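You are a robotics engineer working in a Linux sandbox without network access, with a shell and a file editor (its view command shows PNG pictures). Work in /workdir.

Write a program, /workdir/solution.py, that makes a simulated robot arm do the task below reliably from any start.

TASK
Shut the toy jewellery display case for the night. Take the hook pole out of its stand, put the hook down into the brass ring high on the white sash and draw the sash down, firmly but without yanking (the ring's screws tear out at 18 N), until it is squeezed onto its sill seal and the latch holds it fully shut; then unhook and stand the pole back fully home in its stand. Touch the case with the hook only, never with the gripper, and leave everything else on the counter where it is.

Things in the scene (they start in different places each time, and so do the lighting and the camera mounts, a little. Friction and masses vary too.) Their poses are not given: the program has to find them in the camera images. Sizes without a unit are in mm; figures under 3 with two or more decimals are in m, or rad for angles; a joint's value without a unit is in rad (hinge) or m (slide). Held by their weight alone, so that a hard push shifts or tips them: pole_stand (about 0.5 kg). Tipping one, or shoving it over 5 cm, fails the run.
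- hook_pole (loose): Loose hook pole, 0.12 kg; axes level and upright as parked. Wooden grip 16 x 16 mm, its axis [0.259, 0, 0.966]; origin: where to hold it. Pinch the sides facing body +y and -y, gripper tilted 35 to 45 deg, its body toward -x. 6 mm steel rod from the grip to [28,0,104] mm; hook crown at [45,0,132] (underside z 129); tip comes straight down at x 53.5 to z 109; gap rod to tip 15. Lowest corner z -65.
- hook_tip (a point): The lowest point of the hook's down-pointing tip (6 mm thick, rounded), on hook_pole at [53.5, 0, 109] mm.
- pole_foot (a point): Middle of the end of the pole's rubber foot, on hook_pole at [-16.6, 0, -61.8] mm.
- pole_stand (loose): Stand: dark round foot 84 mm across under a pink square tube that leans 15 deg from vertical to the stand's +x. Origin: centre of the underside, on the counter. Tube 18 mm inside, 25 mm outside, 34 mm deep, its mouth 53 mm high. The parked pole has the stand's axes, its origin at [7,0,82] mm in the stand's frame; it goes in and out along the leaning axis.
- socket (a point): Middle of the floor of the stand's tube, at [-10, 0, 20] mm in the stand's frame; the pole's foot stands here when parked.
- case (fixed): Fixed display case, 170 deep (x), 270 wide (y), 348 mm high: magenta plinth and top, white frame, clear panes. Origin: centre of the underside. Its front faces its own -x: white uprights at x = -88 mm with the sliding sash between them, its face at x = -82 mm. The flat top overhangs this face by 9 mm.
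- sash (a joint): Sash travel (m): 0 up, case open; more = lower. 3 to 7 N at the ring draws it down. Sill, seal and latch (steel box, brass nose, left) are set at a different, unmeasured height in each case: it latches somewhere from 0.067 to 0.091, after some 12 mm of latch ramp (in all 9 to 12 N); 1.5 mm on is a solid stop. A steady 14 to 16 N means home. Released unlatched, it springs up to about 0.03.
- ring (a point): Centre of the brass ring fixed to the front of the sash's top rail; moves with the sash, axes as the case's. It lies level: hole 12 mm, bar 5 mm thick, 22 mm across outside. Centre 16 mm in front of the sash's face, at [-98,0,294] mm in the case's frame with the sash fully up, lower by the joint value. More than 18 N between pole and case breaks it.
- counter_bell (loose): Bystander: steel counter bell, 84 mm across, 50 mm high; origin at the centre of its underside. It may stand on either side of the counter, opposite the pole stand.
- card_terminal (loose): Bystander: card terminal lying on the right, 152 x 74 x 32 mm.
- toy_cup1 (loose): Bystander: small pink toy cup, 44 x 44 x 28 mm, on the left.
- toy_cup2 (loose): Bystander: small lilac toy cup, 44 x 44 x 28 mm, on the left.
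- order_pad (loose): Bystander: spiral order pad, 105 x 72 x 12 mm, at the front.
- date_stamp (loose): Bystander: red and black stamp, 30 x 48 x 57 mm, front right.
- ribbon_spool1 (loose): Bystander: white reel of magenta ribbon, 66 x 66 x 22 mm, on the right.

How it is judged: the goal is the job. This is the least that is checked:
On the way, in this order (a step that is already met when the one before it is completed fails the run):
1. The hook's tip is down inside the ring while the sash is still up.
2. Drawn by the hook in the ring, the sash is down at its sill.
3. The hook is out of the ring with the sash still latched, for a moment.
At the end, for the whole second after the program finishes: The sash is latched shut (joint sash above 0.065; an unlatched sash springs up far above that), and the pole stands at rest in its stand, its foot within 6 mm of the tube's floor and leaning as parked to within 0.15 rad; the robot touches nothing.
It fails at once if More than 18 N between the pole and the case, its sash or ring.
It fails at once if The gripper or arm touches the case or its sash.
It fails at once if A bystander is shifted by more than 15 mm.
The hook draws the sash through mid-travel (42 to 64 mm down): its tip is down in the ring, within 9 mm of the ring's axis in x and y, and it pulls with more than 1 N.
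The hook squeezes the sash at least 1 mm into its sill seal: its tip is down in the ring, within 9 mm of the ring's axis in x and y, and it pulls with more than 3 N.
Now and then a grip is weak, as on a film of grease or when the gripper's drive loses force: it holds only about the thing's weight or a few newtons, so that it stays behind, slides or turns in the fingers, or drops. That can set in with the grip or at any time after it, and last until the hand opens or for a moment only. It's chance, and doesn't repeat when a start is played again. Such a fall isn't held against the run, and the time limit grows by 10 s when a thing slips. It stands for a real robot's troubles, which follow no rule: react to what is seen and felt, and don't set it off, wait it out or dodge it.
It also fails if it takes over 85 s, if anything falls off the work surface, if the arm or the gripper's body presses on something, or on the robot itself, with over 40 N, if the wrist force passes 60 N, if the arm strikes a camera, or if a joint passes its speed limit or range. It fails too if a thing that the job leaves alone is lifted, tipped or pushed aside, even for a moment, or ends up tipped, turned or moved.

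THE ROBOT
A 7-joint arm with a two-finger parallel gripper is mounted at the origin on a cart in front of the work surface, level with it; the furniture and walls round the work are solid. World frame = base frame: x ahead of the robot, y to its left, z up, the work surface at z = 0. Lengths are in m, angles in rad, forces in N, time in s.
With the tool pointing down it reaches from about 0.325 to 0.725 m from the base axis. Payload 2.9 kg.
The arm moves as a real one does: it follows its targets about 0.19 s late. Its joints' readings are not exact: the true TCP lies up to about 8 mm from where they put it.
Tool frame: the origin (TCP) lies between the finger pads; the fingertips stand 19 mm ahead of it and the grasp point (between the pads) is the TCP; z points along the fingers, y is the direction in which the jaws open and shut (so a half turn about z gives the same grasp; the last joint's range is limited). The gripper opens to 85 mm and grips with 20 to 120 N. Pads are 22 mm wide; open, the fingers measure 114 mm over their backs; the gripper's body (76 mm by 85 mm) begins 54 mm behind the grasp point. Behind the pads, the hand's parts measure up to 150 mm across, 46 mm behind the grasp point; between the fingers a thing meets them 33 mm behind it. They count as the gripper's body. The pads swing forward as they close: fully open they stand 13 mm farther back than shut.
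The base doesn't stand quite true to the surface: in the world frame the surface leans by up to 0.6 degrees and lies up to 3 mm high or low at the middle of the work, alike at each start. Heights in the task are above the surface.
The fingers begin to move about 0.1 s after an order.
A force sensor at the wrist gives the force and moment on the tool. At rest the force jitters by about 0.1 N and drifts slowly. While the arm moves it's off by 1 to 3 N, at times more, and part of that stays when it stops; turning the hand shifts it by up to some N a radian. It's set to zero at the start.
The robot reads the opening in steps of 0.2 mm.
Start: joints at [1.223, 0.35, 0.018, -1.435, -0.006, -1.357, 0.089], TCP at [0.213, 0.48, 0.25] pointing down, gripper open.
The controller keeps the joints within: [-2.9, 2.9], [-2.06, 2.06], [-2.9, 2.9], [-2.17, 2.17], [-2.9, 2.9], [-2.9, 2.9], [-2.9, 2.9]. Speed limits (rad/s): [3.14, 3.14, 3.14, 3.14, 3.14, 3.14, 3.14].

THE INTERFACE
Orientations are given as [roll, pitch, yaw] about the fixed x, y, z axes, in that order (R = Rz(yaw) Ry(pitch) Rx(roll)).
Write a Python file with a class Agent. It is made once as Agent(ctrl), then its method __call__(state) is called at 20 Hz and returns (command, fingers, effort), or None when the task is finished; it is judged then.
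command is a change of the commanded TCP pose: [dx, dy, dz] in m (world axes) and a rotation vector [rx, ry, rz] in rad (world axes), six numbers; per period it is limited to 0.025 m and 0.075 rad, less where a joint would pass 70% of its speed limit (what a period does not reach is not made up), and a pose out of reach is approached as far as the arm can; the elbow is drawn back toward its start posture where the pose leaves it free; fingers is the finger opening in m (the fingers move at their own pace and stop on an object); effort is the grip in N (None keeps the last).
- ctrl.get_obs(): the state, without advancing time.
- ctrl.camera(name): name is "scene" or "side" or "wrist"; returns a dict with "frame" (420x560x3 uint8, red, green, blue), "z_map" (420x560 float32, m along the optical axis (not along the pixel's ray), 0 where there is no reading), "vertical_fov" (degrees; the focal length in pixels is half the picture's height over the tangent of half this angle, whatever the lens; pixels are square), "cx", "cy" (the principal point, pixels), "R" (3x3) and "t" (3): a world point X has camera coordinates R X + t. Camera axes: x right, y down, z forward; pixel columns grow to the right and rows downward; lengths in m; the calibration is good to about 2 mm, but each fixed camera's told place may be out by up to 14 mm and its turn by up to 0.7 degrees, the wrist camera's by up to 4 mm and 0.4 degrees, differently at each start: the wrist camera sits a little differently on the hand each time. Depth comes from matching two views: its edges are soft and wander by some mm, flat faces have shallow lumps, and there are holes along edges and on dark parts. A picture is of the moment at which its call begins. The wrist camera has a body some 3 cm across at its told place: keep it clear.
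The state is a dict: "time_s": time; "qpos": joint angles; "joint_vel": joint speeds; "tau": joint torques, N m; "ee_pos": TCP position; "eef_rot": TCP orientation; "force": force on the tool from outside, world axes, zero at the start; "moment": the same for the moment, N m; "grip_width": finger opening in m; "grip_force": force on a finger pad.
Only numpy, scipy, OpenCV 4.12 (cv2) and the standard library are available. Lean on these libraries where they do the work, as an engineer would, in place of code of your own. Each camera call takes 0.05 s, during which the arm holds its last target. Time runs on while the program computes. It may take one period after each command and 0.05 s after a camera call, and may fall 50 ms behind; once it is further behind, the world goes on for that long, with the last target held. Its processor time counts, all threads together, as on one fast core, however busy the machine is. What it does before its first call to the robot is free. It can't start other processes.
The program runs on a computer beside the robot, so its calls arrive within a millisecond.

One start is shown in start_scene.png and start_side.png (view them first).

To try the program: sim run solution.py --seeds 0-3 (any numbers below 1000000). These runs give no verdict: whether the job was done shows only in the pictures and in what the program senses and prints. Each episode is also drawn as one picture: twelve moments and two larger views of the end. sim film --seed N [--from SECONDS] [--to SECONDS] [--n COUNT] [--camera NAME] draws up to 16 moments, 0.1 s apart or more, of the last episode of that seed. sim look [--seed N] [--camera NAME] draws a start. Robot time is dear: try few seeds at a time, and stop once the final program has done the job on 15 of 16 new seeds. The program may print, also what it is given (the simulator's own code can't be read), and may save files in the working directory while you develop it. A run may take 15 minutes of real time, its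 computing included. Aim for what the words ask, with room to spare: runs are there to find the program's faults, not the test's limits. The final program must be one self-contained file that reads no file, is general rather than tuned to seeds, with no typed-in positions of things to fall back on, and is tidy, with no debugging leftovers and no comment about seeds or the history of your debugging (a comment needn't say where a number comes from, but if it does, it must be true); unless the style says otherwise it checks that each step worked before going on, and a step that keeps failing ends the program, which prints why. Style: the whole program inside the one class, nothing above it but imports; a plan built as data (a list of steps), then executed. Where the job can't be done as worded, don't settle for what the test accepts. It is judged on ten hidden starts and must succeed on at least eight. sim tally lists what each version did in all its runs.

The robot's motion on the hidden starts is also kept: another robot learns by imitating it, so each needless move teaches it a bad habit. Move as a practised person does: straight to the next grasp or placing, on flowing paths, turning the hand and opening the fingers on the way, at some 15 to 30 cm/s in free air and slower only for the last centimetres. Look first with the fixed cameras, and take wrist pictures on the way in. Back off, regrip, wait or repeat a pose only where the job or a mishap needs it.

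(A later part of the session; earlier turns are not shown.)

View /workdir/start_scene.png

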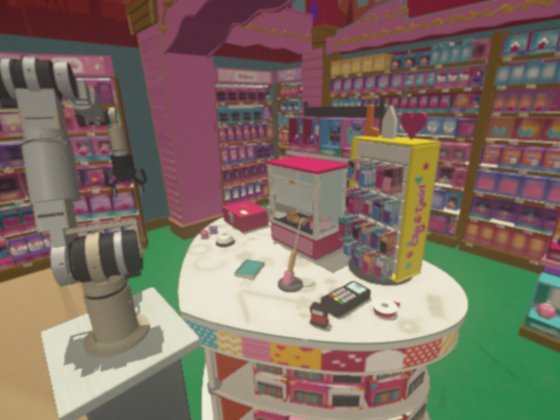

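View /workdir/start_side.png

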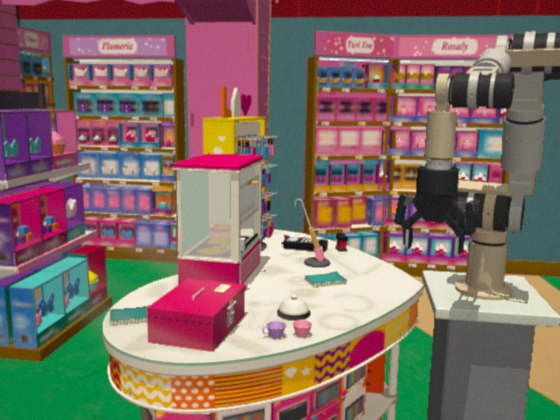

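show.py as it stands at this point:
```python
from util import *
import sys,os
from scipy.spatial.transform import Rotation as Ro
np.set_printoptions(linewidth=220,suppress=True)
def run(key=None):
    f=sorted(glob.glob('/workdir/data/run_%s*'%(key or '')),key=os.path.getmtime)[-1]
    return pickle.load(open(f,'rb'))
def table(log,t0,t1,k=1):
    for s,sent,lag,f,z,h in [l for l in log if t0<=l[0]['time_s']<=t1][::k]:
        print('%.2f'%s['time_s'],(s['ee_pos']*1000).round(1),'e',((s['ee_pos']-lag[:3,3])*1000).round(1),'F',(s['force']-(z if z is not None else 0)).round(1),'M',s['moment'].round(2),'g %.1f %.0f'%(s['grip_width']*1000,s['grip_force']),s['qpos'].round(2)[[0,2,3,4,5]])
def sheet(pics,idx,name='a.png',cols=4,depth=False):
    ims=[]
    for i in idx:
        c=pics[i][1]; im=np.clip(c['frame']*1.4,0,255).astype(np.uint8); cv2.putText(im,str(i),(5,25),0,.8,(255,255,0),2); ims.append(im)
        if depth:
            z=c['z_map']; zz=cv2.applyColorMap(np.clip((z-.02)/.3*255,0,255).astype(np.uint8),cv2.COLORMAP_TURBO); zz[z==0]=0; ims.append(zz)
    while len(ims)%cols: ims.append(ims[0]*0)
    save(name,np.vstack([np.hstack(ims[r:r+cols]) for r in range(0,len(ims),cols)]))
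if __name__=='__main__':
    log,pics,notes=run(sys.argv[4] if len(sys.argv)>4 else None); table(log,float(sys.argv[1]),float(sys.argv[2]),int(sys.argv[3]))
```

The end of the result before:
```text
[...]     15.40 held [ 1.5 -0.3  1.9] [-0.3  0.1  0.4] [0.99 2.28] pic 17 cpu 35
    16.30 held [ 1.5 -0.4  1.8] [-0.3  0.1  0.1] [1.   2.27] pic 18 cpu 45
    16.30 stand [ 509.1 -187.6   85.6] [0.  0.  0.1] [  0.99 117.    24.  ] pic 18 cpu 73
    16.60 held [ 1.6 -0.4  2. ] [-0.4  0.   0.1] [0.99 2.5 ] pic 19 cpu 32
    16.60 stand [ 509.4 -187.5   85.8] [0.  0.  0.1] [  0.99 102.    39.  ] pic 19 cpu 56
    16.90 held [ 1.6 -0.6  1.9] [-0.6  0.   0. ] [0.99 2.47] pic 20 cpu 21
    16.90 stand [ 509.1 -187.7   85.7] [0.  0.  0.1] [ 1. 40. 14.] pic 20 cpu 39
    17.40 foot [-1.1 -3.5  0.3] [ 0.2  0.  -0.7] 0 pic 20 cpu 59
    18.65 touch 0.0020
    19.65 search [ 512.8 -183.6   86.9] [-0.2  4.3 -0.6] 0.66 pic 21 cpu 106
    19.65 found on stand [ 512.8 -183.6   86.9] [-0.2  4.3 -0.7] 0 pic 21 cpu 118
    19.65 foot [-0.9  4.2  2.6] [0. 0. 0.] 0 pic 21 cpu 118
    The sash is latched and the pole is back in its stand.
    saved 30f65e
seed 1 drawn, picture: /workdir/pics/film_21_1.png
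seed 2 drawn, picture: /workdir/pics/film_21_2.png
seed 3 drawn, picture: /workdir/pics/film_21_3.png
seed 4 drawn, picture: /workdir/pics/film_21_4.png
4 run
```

View /workdir/pics/film_21_1.png

```bash
cd /workdir; ls -la data | grep run; python3 show.py 4.2 5.8 1 30f6; python3 show.py 15.8 18 1 30f6;python3 show.py 12.3 14.3 1 f31b
```

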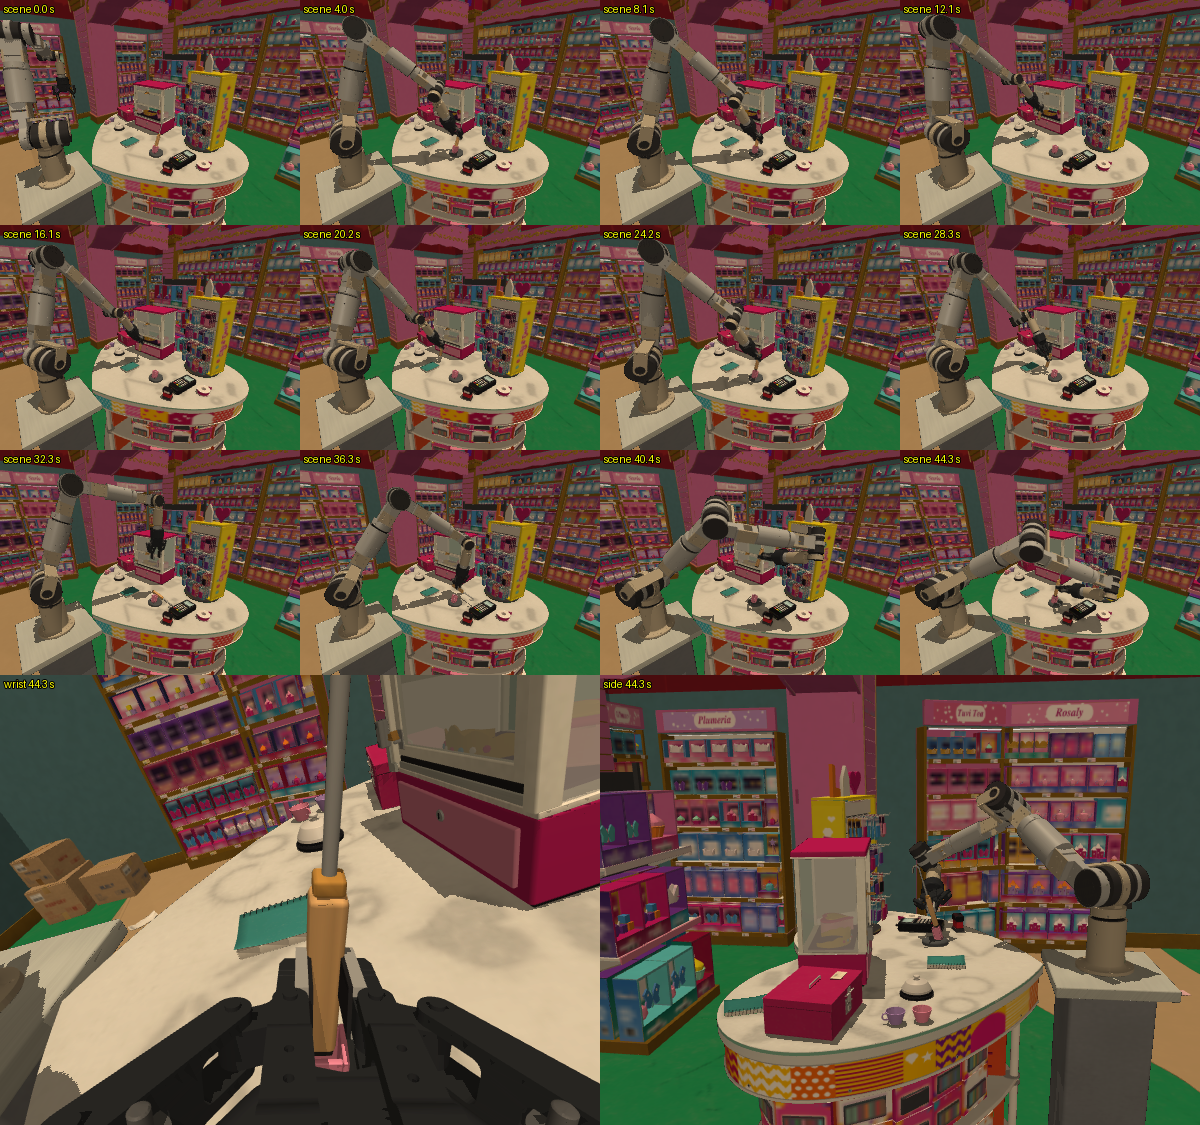

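```text
-rw-r--r-- 1 agent agent 36559444 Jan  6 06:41 run_30f65e.pkl
-rw-r--r-- 1 agent agent 67108864 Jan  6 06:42 run_6286c6.pkl
-rw-r--r-- 1 agent agent 38203312 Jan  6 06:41 run_7f129f.pkl
-rw-r--r-- 1 agent agent 38197244 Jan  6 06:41 run_f31b26.pkl
4.20 [ 508.5 -188.1  108.3] e [-0.3 -0.9 -1.7] F [ 0.5  0.2 -0.8] M [-0.    0.34  0.01] g 44.9 0 [-0.23 -0.21 -1.93  0.7  -0.45]
4.25 [ 508.4 -191.1  104.4] e [-1.7 -4.1 -1.8] F [ 0.2  0.5 -1.3] M [0.02 0.33 0.  ] g 44.9 0 [-0.25 -0.2  -1.93  0.71 -0.44]
4.30 [ 508.4 -194.1  101.1] e [-2.8 -7.1 -1.7] F [ 0.7  0.5 -1.7] M [0.02 0.34 0.  ] g 44.9 0 [-0.26 -0.19 -1.93  0.72 -0.43]
4.35 [ 508.5 -195.5   98.4] e [-3.7 -8.6 -1.5] F [ 1.1 -1.2 -0.5] M [-0.1   0.26 -0.06] g 44.9 0 [-0.27 -0.18 -1.94  0.72 -0.42]
4.40 [ 511.  -192.1   96.3] e [-2.  -5.4 -1.2] F [-0.7 -0.6 -0.2] M [-0.06  0.38 -0.04] g 44.9 0 [-0.27 -0.17 -1.94  0.73 -0.42]
4.45 [ 514.1 -186.5   94.6] e [ 0.5  0.2 -1. ] F [-0.1  0.3 -0.6] M [0.01 0.36 0.01] g 44.9 0 [-0.27 -0.16 -1.94  0.74 -0.41]
4.50 [ 516.3 -182.    93.3] e [ 2.2  4.7 -0.9] F [ 0.6  1.  -0.7] M [0.03 0.33 0.02] g 44.9 0 [-0.27 -0.16 -1.94  0.74 -0.41]
4.55 [ 517.6 -178.7   92.3] e [ 3.2  8.  -0.8] F [ 1.4  4.3 -0.9] M [0.2  0.28 0.13] g 44.9 0 [-0.27 -0.15 -1.94  0.74 -0.41]
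4.60 [ 517.1 -180.7   91.6] e [ 2.4  6.  -0.7] F [ 0.3  1.4 -0.9] M [0.05 0.34 0.03] g 44.9 0 [-0.27 -0.15 -1.94  0.74 -0.41]
4.65 [ 515.9 -184.5   91.3] e [ 1.   2.2 -0.4] F [ 0.9  0.7 -0.4] M [0.   0.33 0.  ] g 44.9 0 [-0.28 -0.15 -1.94  0.74 -0.4 ]
4.70 [ 514.6 -188.    91. ] e [-0.3 -1.3 -0.3] F [ 0.4  0.9 -0.3] M [0.02 0.34 0.01] g 44.9 0 [-0.28 -0.15 -1.94  0.74 -0.4 ]
4.75 [ 513.3 -191.4   90.7] e [-1.7 -4.7 -0.3] F [0.7 0.3 0.3] M [ 0.02  0.35 -0.  ] g 44.9 0 [-0.29 -0.15 -1.94  0.74 -0.4 ]
4.80 [ 512.1 -194.5   90.5] e [-3.  -7.8 -0.4] F [ 0.6 -1.2  0.1] M [-0.07  0.34 -0.05] g 44.9 0 [-0.3  -0.15 -1.94  0.74 -0.4 ]
4.85 [ 511.6 -194.8   90.2] e [-3.5 -8.1 -0.5] F [ 0.1 -0.3  0.7] M [-0.06  0.36 -0.04] g 39.1 0 [-0.3  -0.15 -1.94  0.73 -0.4 ]
4.90 [ 513.2 -190.9   89.6] e [-1.9 -4.3 -1. ] F [ 0.9  1.1 -0.8] M [0.03 0.34 0.03] g 31.7 0 [-0.3  -0.14 -1.94  0.73 -0.4 ]
4.95 [ 515.3 -185.8   89.4] e [ 0.1  0.8 -1.1] F [-1.7  1.9 -0.5] M [0.08 0.44 0.03] g 24.2 0 [-0.29 -0.13 -1.94  0.74 -0.4 ]
5.00 [ 516.5 -183.7   89.3] e [ 1.3  3.  -1.2] F [-2.  -2.3  0.1] M [-0.39  0.5  -0.17] g 16.8 1 [-0.29 -0.13 -1.94  0.73 -0.4 ]
5.05 [ 517.5 -182.    89.4] e [ 2.2  4.6 -1. ] F [0.5 0.5 3.3] M [-0.14  0.1  -0.09] g 14.5 112 [-0.29 -0.13 -1.94  0.73 -0.4 ]
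5.15 [ 517.4 -182.2   89.4] e [ 2.1  4.4 -1.4] F [1.8 2.7 4.5] M [ 0.16 -0.36  0.09] g 14.5 112 [-0.29 -0.13 -1.94  0.73 -0.4 ]
5.20 [ 516.1 -183.5   89.1] e [ 0.7  3.1 -2.6] F [-0.2  0.8 -0.8] M [0.09 0.37 0.06] g 14.5 112 [-0.29 -0.13 -1.95  0.73 -0.4 ]
5.25 [ 514.4 -185.5   89.3] e [-1.2  1.2 -3.8] F [ 1.2  1.9 -2.8] M [0.2  0.43 0.09] g 14.5 113 [-0.3  -0.13 -1.95  0.73 -0.4 ]
5.30 [ 513.7 -186.9   91.4] e [-2.1 -0.3 -4. ] F [ 0.1  1.7 -2.3] M [0.18 0.49 0.06] g 14.5 113 [-0.31 -0.12 -1.95  0.73 -0.4 ]
5.35 [ 514.  -188.1   95. ] e [-2.2 -1.4 -3.1] F [-1.   0.4 -2.9] M [0.1  0.53 0.04] g 14.5 113 [-0.31 -0.12 -1.95  0.73 -0.4 ]
5.40 [ 515.2 -188.4   99.9] e [-1.4 -1.8 -1.6] F [-0.4  0.8 -2.2] M [0.17 0.52 0.07] g 14.5 113 [-0.32 -0.11 -1.95  0.74 -0.4 ]
5.45 [ 516.7 -188.4  105.3] e [-0.3 -1.8 -0. ] F [ 0.   0.5 -2.2] M [-0.    0.49  0.  ] g 14.5 113 [-0.33 -0.1  -1.95  0.75 -0.4 ]
5.50 [ 517.8 -188.4  110.3] e [ 0.2 -1.9  0.9] F [-0.6  0.8 -1.7] M [0.02 0.66 0.01] g 14.5 114 [-0.34 -0.1  -1.96  0.76 -0.4 ]
5.55 [ 518.5 -188.6  115. ] e [-0.4 -2.1 -2.5] F [ 0.   0.9 -2. ] M [0.03 0.51 0.02] g 14.5 113 [-0.34 -0.09 -1.96  0.76 -0.4 ]
5.65 [ 518.5 -189.3  122.5] e [-1.3 -2.8  0.4] F [ 0.4  0.8 -1.5] M [-0.01  0.5  -0.01] g 14.5 114 [-0.35 -0.09 -1.96  0.77 -0.41]
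5.70 [ 517.6 -189.2  124.9] e [-3.  -2.9 -2.2] F [ 1.3 -0.4 -1.2] M [-0.05  0.46 -0.04] g 14.5 114 [-0.35 -0.09 -1.96  0.76 -0.41]
5.75 [ 517. -188.  128.] e [-4.6 -2.3 -4.6] F [-0.6  0.5 -2.5] M [-0.01  0.67  0.  ] g 14.5 114 [-0.34 -0.1  -1.95  0.74 -0.42]
5.80 [ 518.8 -185.9  133.8] e [-3.6 -1.3 -5.1] F [ 0.6  0.7 -1.8] M [-0.01  0.56  0.  ] g 14.5 114 [-0.33 -0.11 -1.95  0.72 -0.43]
15.80 [ 533.4 -115.7  163.2] e [-3.1  0.1 -3.1] F [-0.7  0.5 -0.1] M [0.05 0.54 0.01] g 14.5 114 [-0.09 -0.09 -2.02  0.28 -0.33]
15.85 [ 532.6 -127.   163.2] e [-2.6 -1.3 -2. ] F [-0.2 -0.4  0.2] M [0.04 0.53 0.01] g 14.5 114 [-0.15 -0.07 -2.01  0.32 -0.34]
15.90 [ 531.8 -138.1  163.8] e [-2.1 -2.7 -0.3] F [-0.1 -0.6  0.4] M [0.04 0.52 0.01] g 14.5 114 [-0.2  -0.04 -2.    0.36 -0.35]
15.95 [ 530.6 -149.2  164.7] e [-1.9 -4.4  1.7] F [ 0.2 -1.1 -0.8] M [-0.02  0.52 -0.03] g 14.5 113 [-0.25 -0.02 -2.    0.4  -0.36]
16.00 [ 529.3 -158.9  164.8] e [-1.9 -5.5  3.2] F [-0.2 -1.5  1. ] M [-0.01  0.48 -0.01] g 14.5 113 [-0.3  -0.   -1.99  0.44 -0.37]
16.05 [ 527.7 -167.1  163.3] e [-2.3 -6.   3.3] F [-1.2 -0.8 -0.2] M [-0.01  0.51 -0.02] g 14.5 113 [-0.34  0.01 -1.98  0.47 -0.38]
16.10 [ 526.  -174.   160.9] e [-2.9 -6.5  2.6] F [-0.7 -1.1  0. ] M [-0.04  0.55 -0.05] g 14.5 113 [-0.37  0.02 -1.98  0.5  -0.39]
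16.15 [ 524.8 -178.6  158. ] e [-3.  -6.   1.7] F [-0.8 -1.1  0.6] M [-0.05  0.55 -0.05] g 14.5 113 [-0.4   0.03 -1.98  0.52 -0.4 ]
16.20 [ 524.2 -181.   155. ] e [-2.6 -4.5  0.9] F [-0.9 -0.2 -0.2] M [-0.    0.55 -0.01] g 14.5 113 [-0.41  0.04 -1.98  0.54 -0.4 ]
16.25 [ 524.  -182.5  152.5] e [-1.1 -1.   2.9] F [-1.1 -0.6 -0.3] M [-0.01  0.57 -0.02] g 14.5 113 [-0.43  0.05 -1.98  0.56 -0.4 ]
16.35 [ 524.3 -183.6  149.1] e [ 0.  -0.5  1.8] F [-1.1 -0.4 -0.2] M [-0.    0.58 -0.01] g 14.5 113 [-0.44  0.06 -1.98  0.58 -0.4 ]
16.40 [ 525.7 -183.8  147.9] e [2.1 0.3 2.9] F [ 0.2 -0.5  1. ] M [-0.02  0.46 -0.01] g 14.5 113 [-0.45  0.06 -1.98  0.59 -0.39]
16.45 [ 526.2 -183.   145.3] e [3.3 1.9 2.6] F [ 0.2 -0.   0.8] M [-0.01  0.49 -0.  ] g 14.5 113 [-0.46  0.07 -1.98  0.6  -0.39]
16.50 [ 525.9 -181.2  141.6] e [3.6 4.3 1. ] F [-0.2 -0.2  0.3] M [-0.    0.54  0.  ] g 14.5 113 [-0.46  0.08 -1.98  0.61 -0.38]
16.55 [ 525.  -179.6  138.1] e [3.5 6.6 1.1] F [-0.2 -0.4 -0.2] M [0.03 0.55 0.02] g 14.5 113 [-0.47  0.08 -1.99  0.61 -0.38]
16.65 [ 522.6 -180.   133.3] e [ 1.6  6.5 -2. ] F [ 0.6  0.8 -0.5] M [0.07 0.53 0.05] g 14.5 113 [-0.47  0.09 -1.99  0.62 -0.38]
16.70 [ 521.2 -183.2  132.1] e [ 0.5  3.4 -1.7] F [ 0.5 -0.2 -0.1] M [ 0.    0.54 -0.  ] g 14.5 113 [-0.48  0.09 -1.99  0.63 -0.37]
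16.75 [ 520.3 -186.5  131.3] e [-0.2  0.3 -1.1] F [-0.1 -0.1 -0.1] M [ 0.01  0.53 -0.  ] g 14.5 113 [-0.49  0.09 -1.99  0.63 -0.37]
16.80 [ 519.4 -189.6  130.5] e [-0.8 -2.7 -0.6] F [ 0.  -0.1  0.6] M [0.01 0.52 0.01] g 14.5 113 [-0.5   0.09 -2.    0.64 -0.37]
16.85 [ 518.3 -192.6  129.7] e [-1.4 -5.5  0.6] F [ 0.  -0.3  0.3] M [-0.02  0.51 -0.03] g 14.5 113 [-0.5   0.09 -2.    0.64 -0.37]
16.95 [ 517.1 -193.4  127.6] e [-2.5 -6.3 -0.6] F [-0.5 -0.2  0.1] M [-0.03  0.54 -0.04] g 14.5 114 [-0.5   0.09 -2.    0.64 -0.36]
17.00 [ 518.4 -189.7  126.8] e [-0.9 -2.6 -0.5] F [-0.3 -0.1  0.1] M [-0.01  0.53 -0.01] g 14.5 114 [-0.5   0.1  -2.    0.65 -0.36]
17.05 [ 519.9 -185.7  126. ] e [ 0.9  1.4 -0.5] F [0.3 0.7 0.2] M [ 0.    0.54 -0.01] g 14.5 114 [-0.5   0.1  -2.    0.65 -0.36]
17.10 [ 521.6 -181.4  125.2] e [ 2.8  5.7 -0.4] F [ 0.2  0.5 -0.3] M [0.02 0.52 0.02] g 14.5 113 [-0.5   0.11 -2.    0.66 -0.36]
17.15 [ 522.7 -177.4  124.4] e [ 4.2  9.7 -0.3] F [0.1 0.9 0.1] M [0.04 0.49 0.03] g 14.5 113 [-0.5   0.11 -2.    0.67 -0.36]
17.20 [ 522.7 -175.7  123.5] e [ 4.5 11.4 -0.4] F [1.5 3.2 0.4] M [0.18 0.43 0.15] g 14.5 113 [-0.5   0.11 -2.    0.67 -0.36]
17.25 [ 521.  -179.8  122.6] e [ 3.   7.3 -0.4] F [ 0.2 -0.2 -0.2] M [-0.01  0.52  0.02] g 14.5 113 [-0.5   0.11 -2.    0.67 -0.36]
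17.30 [ 519.4 -184.3  122. ] e [ 1.5  2.8 -0.3] F [-0.2  2.2  1.5] M [0.17 0.18 0.05] g 14.5 114 [-0.51  0.11 -2.    0.67 -0.36]
17.35 [ 517.9 -188.   121.4] e [ 0.3 -0.9 -0.1] F [-0.1  0.4  0.3] M [-0.    0.54  0.01] g 14.5 114 [-0.51  0.11 -2.01  0.67 -0.36]
17.40 [ 516.1 -190.9  120.3] e [-1.4 -3.8 -0.5] F [0.7 0.3 0.5] M [0.29 0.28 0.22] g 14.5 114 [-0.52  0.11 -2.01  0.68 -0.36]
17.45 [ 514.9 -192.9  119.5] e [-2.3 -5.9 -0.6] F [ 0.1 -0.3 -0.5] M [ 0.03  0.48 -0.01] g 14.5 114 [-0.52  0.11 -2.01  0.68 -0.36]
17.50 [ 514.6 -193.3  119.2] e [-2.4 -6.3 -0.1] F [-0.3  0.6  2.9] M [0.08 0.33 0.03] g 14.5 114 [-0.52  0.1  -2.01  0.68 -0.35]
17.55 [ 515.3 -192.3  118.9] e [-1.6 -5.3  0.3] F [0.1 0.1 3. ] M [-0.07  0.21  0.01] g 14.5 114 [-0.52  0.11 -2.01  0.68 -0.35]
17.60 [ 515.8 -189.9  118.1] e [-0.9 -3.   0.1] F [ 0.1 -0.   0.2] M [-0.01  0.52 -0.01] g 14.5 114 [-0.52  0.11 -2.01  0.69 -0.35]
17.65 [ 515.8 -187.8  116.6] e [-0.6 -0.8 -0.7] F [-1.3 -1.9 -0.5] M [-0.33  0.69 -0.12] g 14.5 114 [-0.52  0.11 -2.01  0.68 -0.35]
17.70 [ 516.2 -186.3  115.8] e [ 0.   0.6 -0.6] F [ 0.3 -0.3  0. ] M [-0.2   0.51 -0.07] g 14.5 114 [-0.52  0.11 -2.01  0.69 -0.35]
17.75 [ 516.5 -185.2  115. ] e [ 0.5  1.7 -0.4] F [ 0.5 -0.9  0.2] M [-0.2   0.51 -0.07] g 14.5 114 [-0.52  0.12 -2.01  0.69 -0.35]
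17.80 [ 516.5 -184.5  114.1] e [ 0.9  2.4 -0.1] F [-0.1 -0.3  0.8] M [-0.15  0.54 -0.06] g 14.5 114 [-0.52  0.12 -2.02  0.7  -0.35]
17.85 [ 516.2 -184.5  112.8] e [1.  2.4 0. ] F [-0.3 -0.1  0.4] M [-0.07  0.53 -0.03] g 14.5 114 [-0.53  0.12 -2.02  0.71 -0.34]
17.90 [ 515.6 -184.7  111.1] e [ 0.8  2.3 -0.1] F [-0.4  0.9 -0.4] M [0.01 0.53 0.  ] g 14.5 114 [-0.53  0.12 -2.02  0.71 -0.34]
17.95 [ 515.1 -184.8  109.3] e [ 0.8  2.2 -0.2] F [ 0.1  0.5 -0.1] M [-0.01  0.53  0.  ] g 14.5 114 [-0.53  0.13 -2.02  0.72 -0.34]
18.00 [ 514.7 -184.8  107.5] e [ 0.9  2.1 -0.3] F [-0.1  0.5 -0.3] M [0.01 0.56 0.01] g 14.5 114 [-0.54  0.13 -2.02  0.73 -0.33]
12.35 [557.3  20.7 103.6] e [-0.4  0.3 -1. ] F [0.6 0.2 9.3] M [ 0.02 -0.85  0.  ] g 14.3 114 [ 0.34 -0.23 -2.07  0.1  -0.1 ]
12.40 [557.4  20.6 103.4] e [-0.3  0.2 -0.8] F [0.5 0.1 9.7] M [ 0.02 -0.87  0.  ] g 14.3 114 [ 0.34 -0.23 -2.07  0.1  -0.1 ]
12.45 [557.5  20.6 103.2] e [-0.3  0.2 -0.7] F [0.4 0.  9.7] M [ 0.02 -0.9  -0.01] g 14.3 114 [ 0.34 -0.23 -2.07  0.11 -0.09]
12.50 [557.6  20.5 103. ] e [-0.3  0.2 -0.6] F [0.3 0.1 9.9] M [ 0.03 -0.92 -0.  ] g 14.3 114 [ 0.34 -0.23 -2.07  0.11 -0.09]
12.55 [557.6  20.5 102.8] e [-0.2  0.1 -0.5] F [ 0.2  0.2 10.1] M [ 0.03 -0.95  0.  ] g 14.3 114 [ 0.34 -0.23 -2.07  0.11 -0.09]
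12.60 [557.7  20.5 102.6] e [-0.2  0.1 -0.4] F [ 0.3  0.3 10.3] M [ 0.03 -0.98 -0.  ] g 14.3 114 [ 0.34 -0.23 -2.07  0.11 -0.09]
12.65 [557.7  20.5 102.3] e [-0.1  0.1 -0.4] F [ 0.3  0.2 10.4] M [ 0.02 -1.    0.  ] g 14.3 114 [ 0.34 -0.23 -2.07  0.11 -0.09]
12.70 [557.8  20.4 102.1] e [-0.   0.1 -0.3] F [ 0.1  0.3 10.9] M [ 0.03 -1.07  0.  ] g 14.3 114 [ 0.34 -0.23 -2.07  0.11 -0.09]
12.75 [557.9  20.4 102.1] e [ 0.1  0.1 -0.1] F [ 0.2 -0.  11.7] M [ 0.03 -1.19 -0.  ] g 14.3 115 [ 0.34 -0.23 -2.07  0.12 -0.09]
12.80 [558.1  20.4 102. ] e [0.2 0.  0.1] F [ 0.1  0.2 12.5] M [ 0.03 -1.28 -0.  ] g 14.3 115 [ 0.34 -0.23 -2.07  0.12 -0.09]
12.85 [558.2  20.5 101.9] e [0.4 0.1 0.2] F [ 0.1  0.1 13. ] M [ 0.03 -1.37 -0.01] g 14.3 115 [ 0.34 -0.23 -2.07  0.12 -0.09]
12.90 [558.3  20.5 101.9] e [0.4 0.1 0.3] F [ 0.2  0.3 13.5] M [ 0.03 -1.46 -0.01] g 14.3 115 [ 0.34 -0.23 -2.07  0.12 -0.09]
12.95 [558.3  20.5 101.8] e [0.5 0.1 0.3] F [ 0.4  0.2 13.9] M [ 0.03 -1.52 -0.01] g 14.3 115 [ 0.34 -0.23 -2.07  0.12 -0.09]
13.00 [558.4  20.5 101.8] e [0.5 0.2 0.4] F [ 0.4  0.2 14.3] M [ 0.05 -1.59 -0.02] g 14.3 115 [ 0.34 -0.23 -2.07  0.12 -0.09]
13.05 [558.4  20.6 101.8] e [0.5 0.2 0.4] F [ 0.6  0.2 14.8] M [ 0.04 -1.64 -0.02] g 14.3 115 [ 0.34 -0.23 -2.07  0.12 -0.09]
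13.10 [558.4  20.6 101.7] e [0.5 0.2 0.4] F [ 0.7  0.2 15.1] M [ 0.04 -1.69 -0.02] g 14.3 115 [ 0.34 -0.23 -2.07  0.13 -0.09]
13.15 [558.4  20.6 101.7] e [0.5 0.3 0.4] F [ 1.   0.2 15.4] M [ 0.04 -1.75 -0.02] g 14.3 115 [ 0.34 -0.23 -2.07  0.13 -0.09]
13.20 [558.3  20.7 101.7] e [0.5 0.3 0.4] F [ 1.   0.2 15.8] M [ 0.05 -1.79 -0.01] g 14.3 115 [ 0.34 -0.23 -2.07  0.13 -0.09]
13.25 [558.3  20.7 101.7] e [0.5 0.3 0.1] F [ 1.3  0.1 16. ] M [ 0.04 -1.82 -0.01] g 14.3 115 [ 0.34 -0.23 -2.07  0.13 -0.09]
13.30 [558.3  20.5 101.7] e [ 0.4  0.1 -0.5] F [ 1.3  0.4 15.6] M [ 0.05 -1.8   0.01] g 14.3 115 [ 0.34 -0.23 -2.07  0.13 -0.09]
13.35 [558.1  19.9 101.8] e [ 0.3 -0.5 -1.3] F [ 1.5  0.2 14.3] M [ 0.05 -1.55  0.01] g 14.3 115 [ 0.34 -0.23 -2.07  0.13 -0.09]
13.40 [557.8  19.6 101.9] e [-0.  -0.8 -2.4] F [ 1.8  0.5 14. ] M [ 0.05 -1.55  0.04] g 14.3 115 [ 0.34 -0.23 -2.07  0.13 -0.09]
13.45 [557.2  19.6 102.2] e [-0.7 -0.8 -3.5] F [ 2.3  0.3 11.8] M [ 0.05 -1.27 -0.  ] g 14.3 115 [ 0.35 -0.23 -2.06  0.13 -0.1 ]
13.50 [556.1  19.7 102.8] e [-1.9 -0.7 -4.6] F [3.6 0.8 8.1] M [ 0.02 -0.76 -0.01] g 14.3 114 [ 0.35 -0.24 -2.06  0.13 -0.11]
13.55 [554.9  20.  103.6] e [-3.1 -0.4 -5.4] F [3.4 0.3 4.8] M [ 0.01 -0.36 -0.  ] g 14.3 113 [ 0.35 -0.24 -2.06  0.13 -0.11]
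13.60 [554.4  20.2 105.3] e [-3.7 -0.3 -5.5] F [3.2 0.1 3.3] M [ 0.01 -0.2   0.01] g 14.3 113 [ 0.36 -0.24 -2.06  0.13 -0.12]
13.65 [552.8  20.2 106.4] e [-5.4 -0.3 -6.3] F [ 0.2  0.4 -0.5] M [-0.02  0.56  0.01] g 14.3 113 [ 0.36 -0.25 -2.06  0.13 -0.13]
13.70 [553.1  20.  109. ] e [-5.2 -0.4 -5.6] F [-0.9  0.  -0.7] M [-0.04  0.59 -0.02] g 14.3 113 [ 0.36 -0.25 -2.05  0.13 -0.14]
13.75 [555.4  20.2 113.3] e [-3.  -0.3 -3.2] F [-0.7 -0.7  1. ] M [-0.03  0.5  -0.02] g 14.3 113 [ 0.37 -0.26 -2.05  0.13 -0.14]
13.80 [557.7  20.5 117.7] e [-0.7  0.1 -0.8] F [-0.2 -0.1  1. ] M [-0.03  0.47 -0.01] g 14.3 113 [ 0.37 -0.26 -2.04  0.13 -0.14]
13.85 [559.2  20.8 121.2] e [0.7 0.3 0.9] F [ 0.4 -0.5  0.1] M [-0.02  0.47 -0.  ] g 14.3 113 [ 0.37 -0.26 -2.04  0.13 -0.15]
13.90 [559.7  20.9 123.8] e [1.2 0.4 1.5] F [0.2 0.1 0.1] M [-0.02  0.48 -0.01] g 14.3 113 [ 0.38 -0.27 -2.04  0.13 -0.15]
13.95 [559.4  20.9 125.6] e [0.9 0.4 1.2] F [0.1 0.4 0.3] M [-0.02  0.5  -0.01] g 14.3 113 [ 0.38 -0.27 -2.04  0.13 -0.16]
14.00 [558.8  20.8 126.9] e [0.4 0.4 0.7] F [-0.2  0.5  0.2] M [-0.02  0.52 -0.  ] g 14.3 113 [ 0.38 -0.27 -2.03  0.12 -0.16]
14.05 [558.2  20.7 128.3] e [0.1 0.2 0.3] F [-0.5  0.6  0.3] M [-0.03  0.52 -0.  ] g 14.3 113 [ 0.39 -0.28 -2.03  0.12 -0.17]
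14.10 [557.5  20.6 129.7] e [ 0.3  0.1 -0.1] F [-0.2  0.5 -0.2] M [-0.03  0.51 -0.01] g 14.3 113 [ 0.39 -0.28 -2.03  0.12 -0.17]
14.15 [556.4  20.4 131.5] e [ 0.6  0.1 -0.4] F [-0.6  0.1 -0.3] M [-0.02  0.54 -0.01] g 14.3 113 [ 0.4  -0.29 -2.03  0.12 -0.18]
14.20 [555.4  20.5 134.4] e [1.7 0.2 0. ] F [ 0.3  0.2 -0.9] M [-0.03  0.53 -0.01] g 14.3 113 [ 0.41 -0.3  -2.03  0.11 -0.18]
14.25 [554.2  20.7 138.5] e [3.3 0.5 1.4] F [-0.1  0.1 -0.9] M [-0.03  0.54 -0.01] g 14.3 113 [ 0.43 -0.31 -2.03  0.11 -0.19]
14.30 [552.   21.1 143.2] e [4.6 1.  3. ] F [1.4 0.7 0.5] M [-0.01  0.43 -0.  ] g 14.3 113 [ 0.45 -0.33 -2.04  0.1  -0.19]
```

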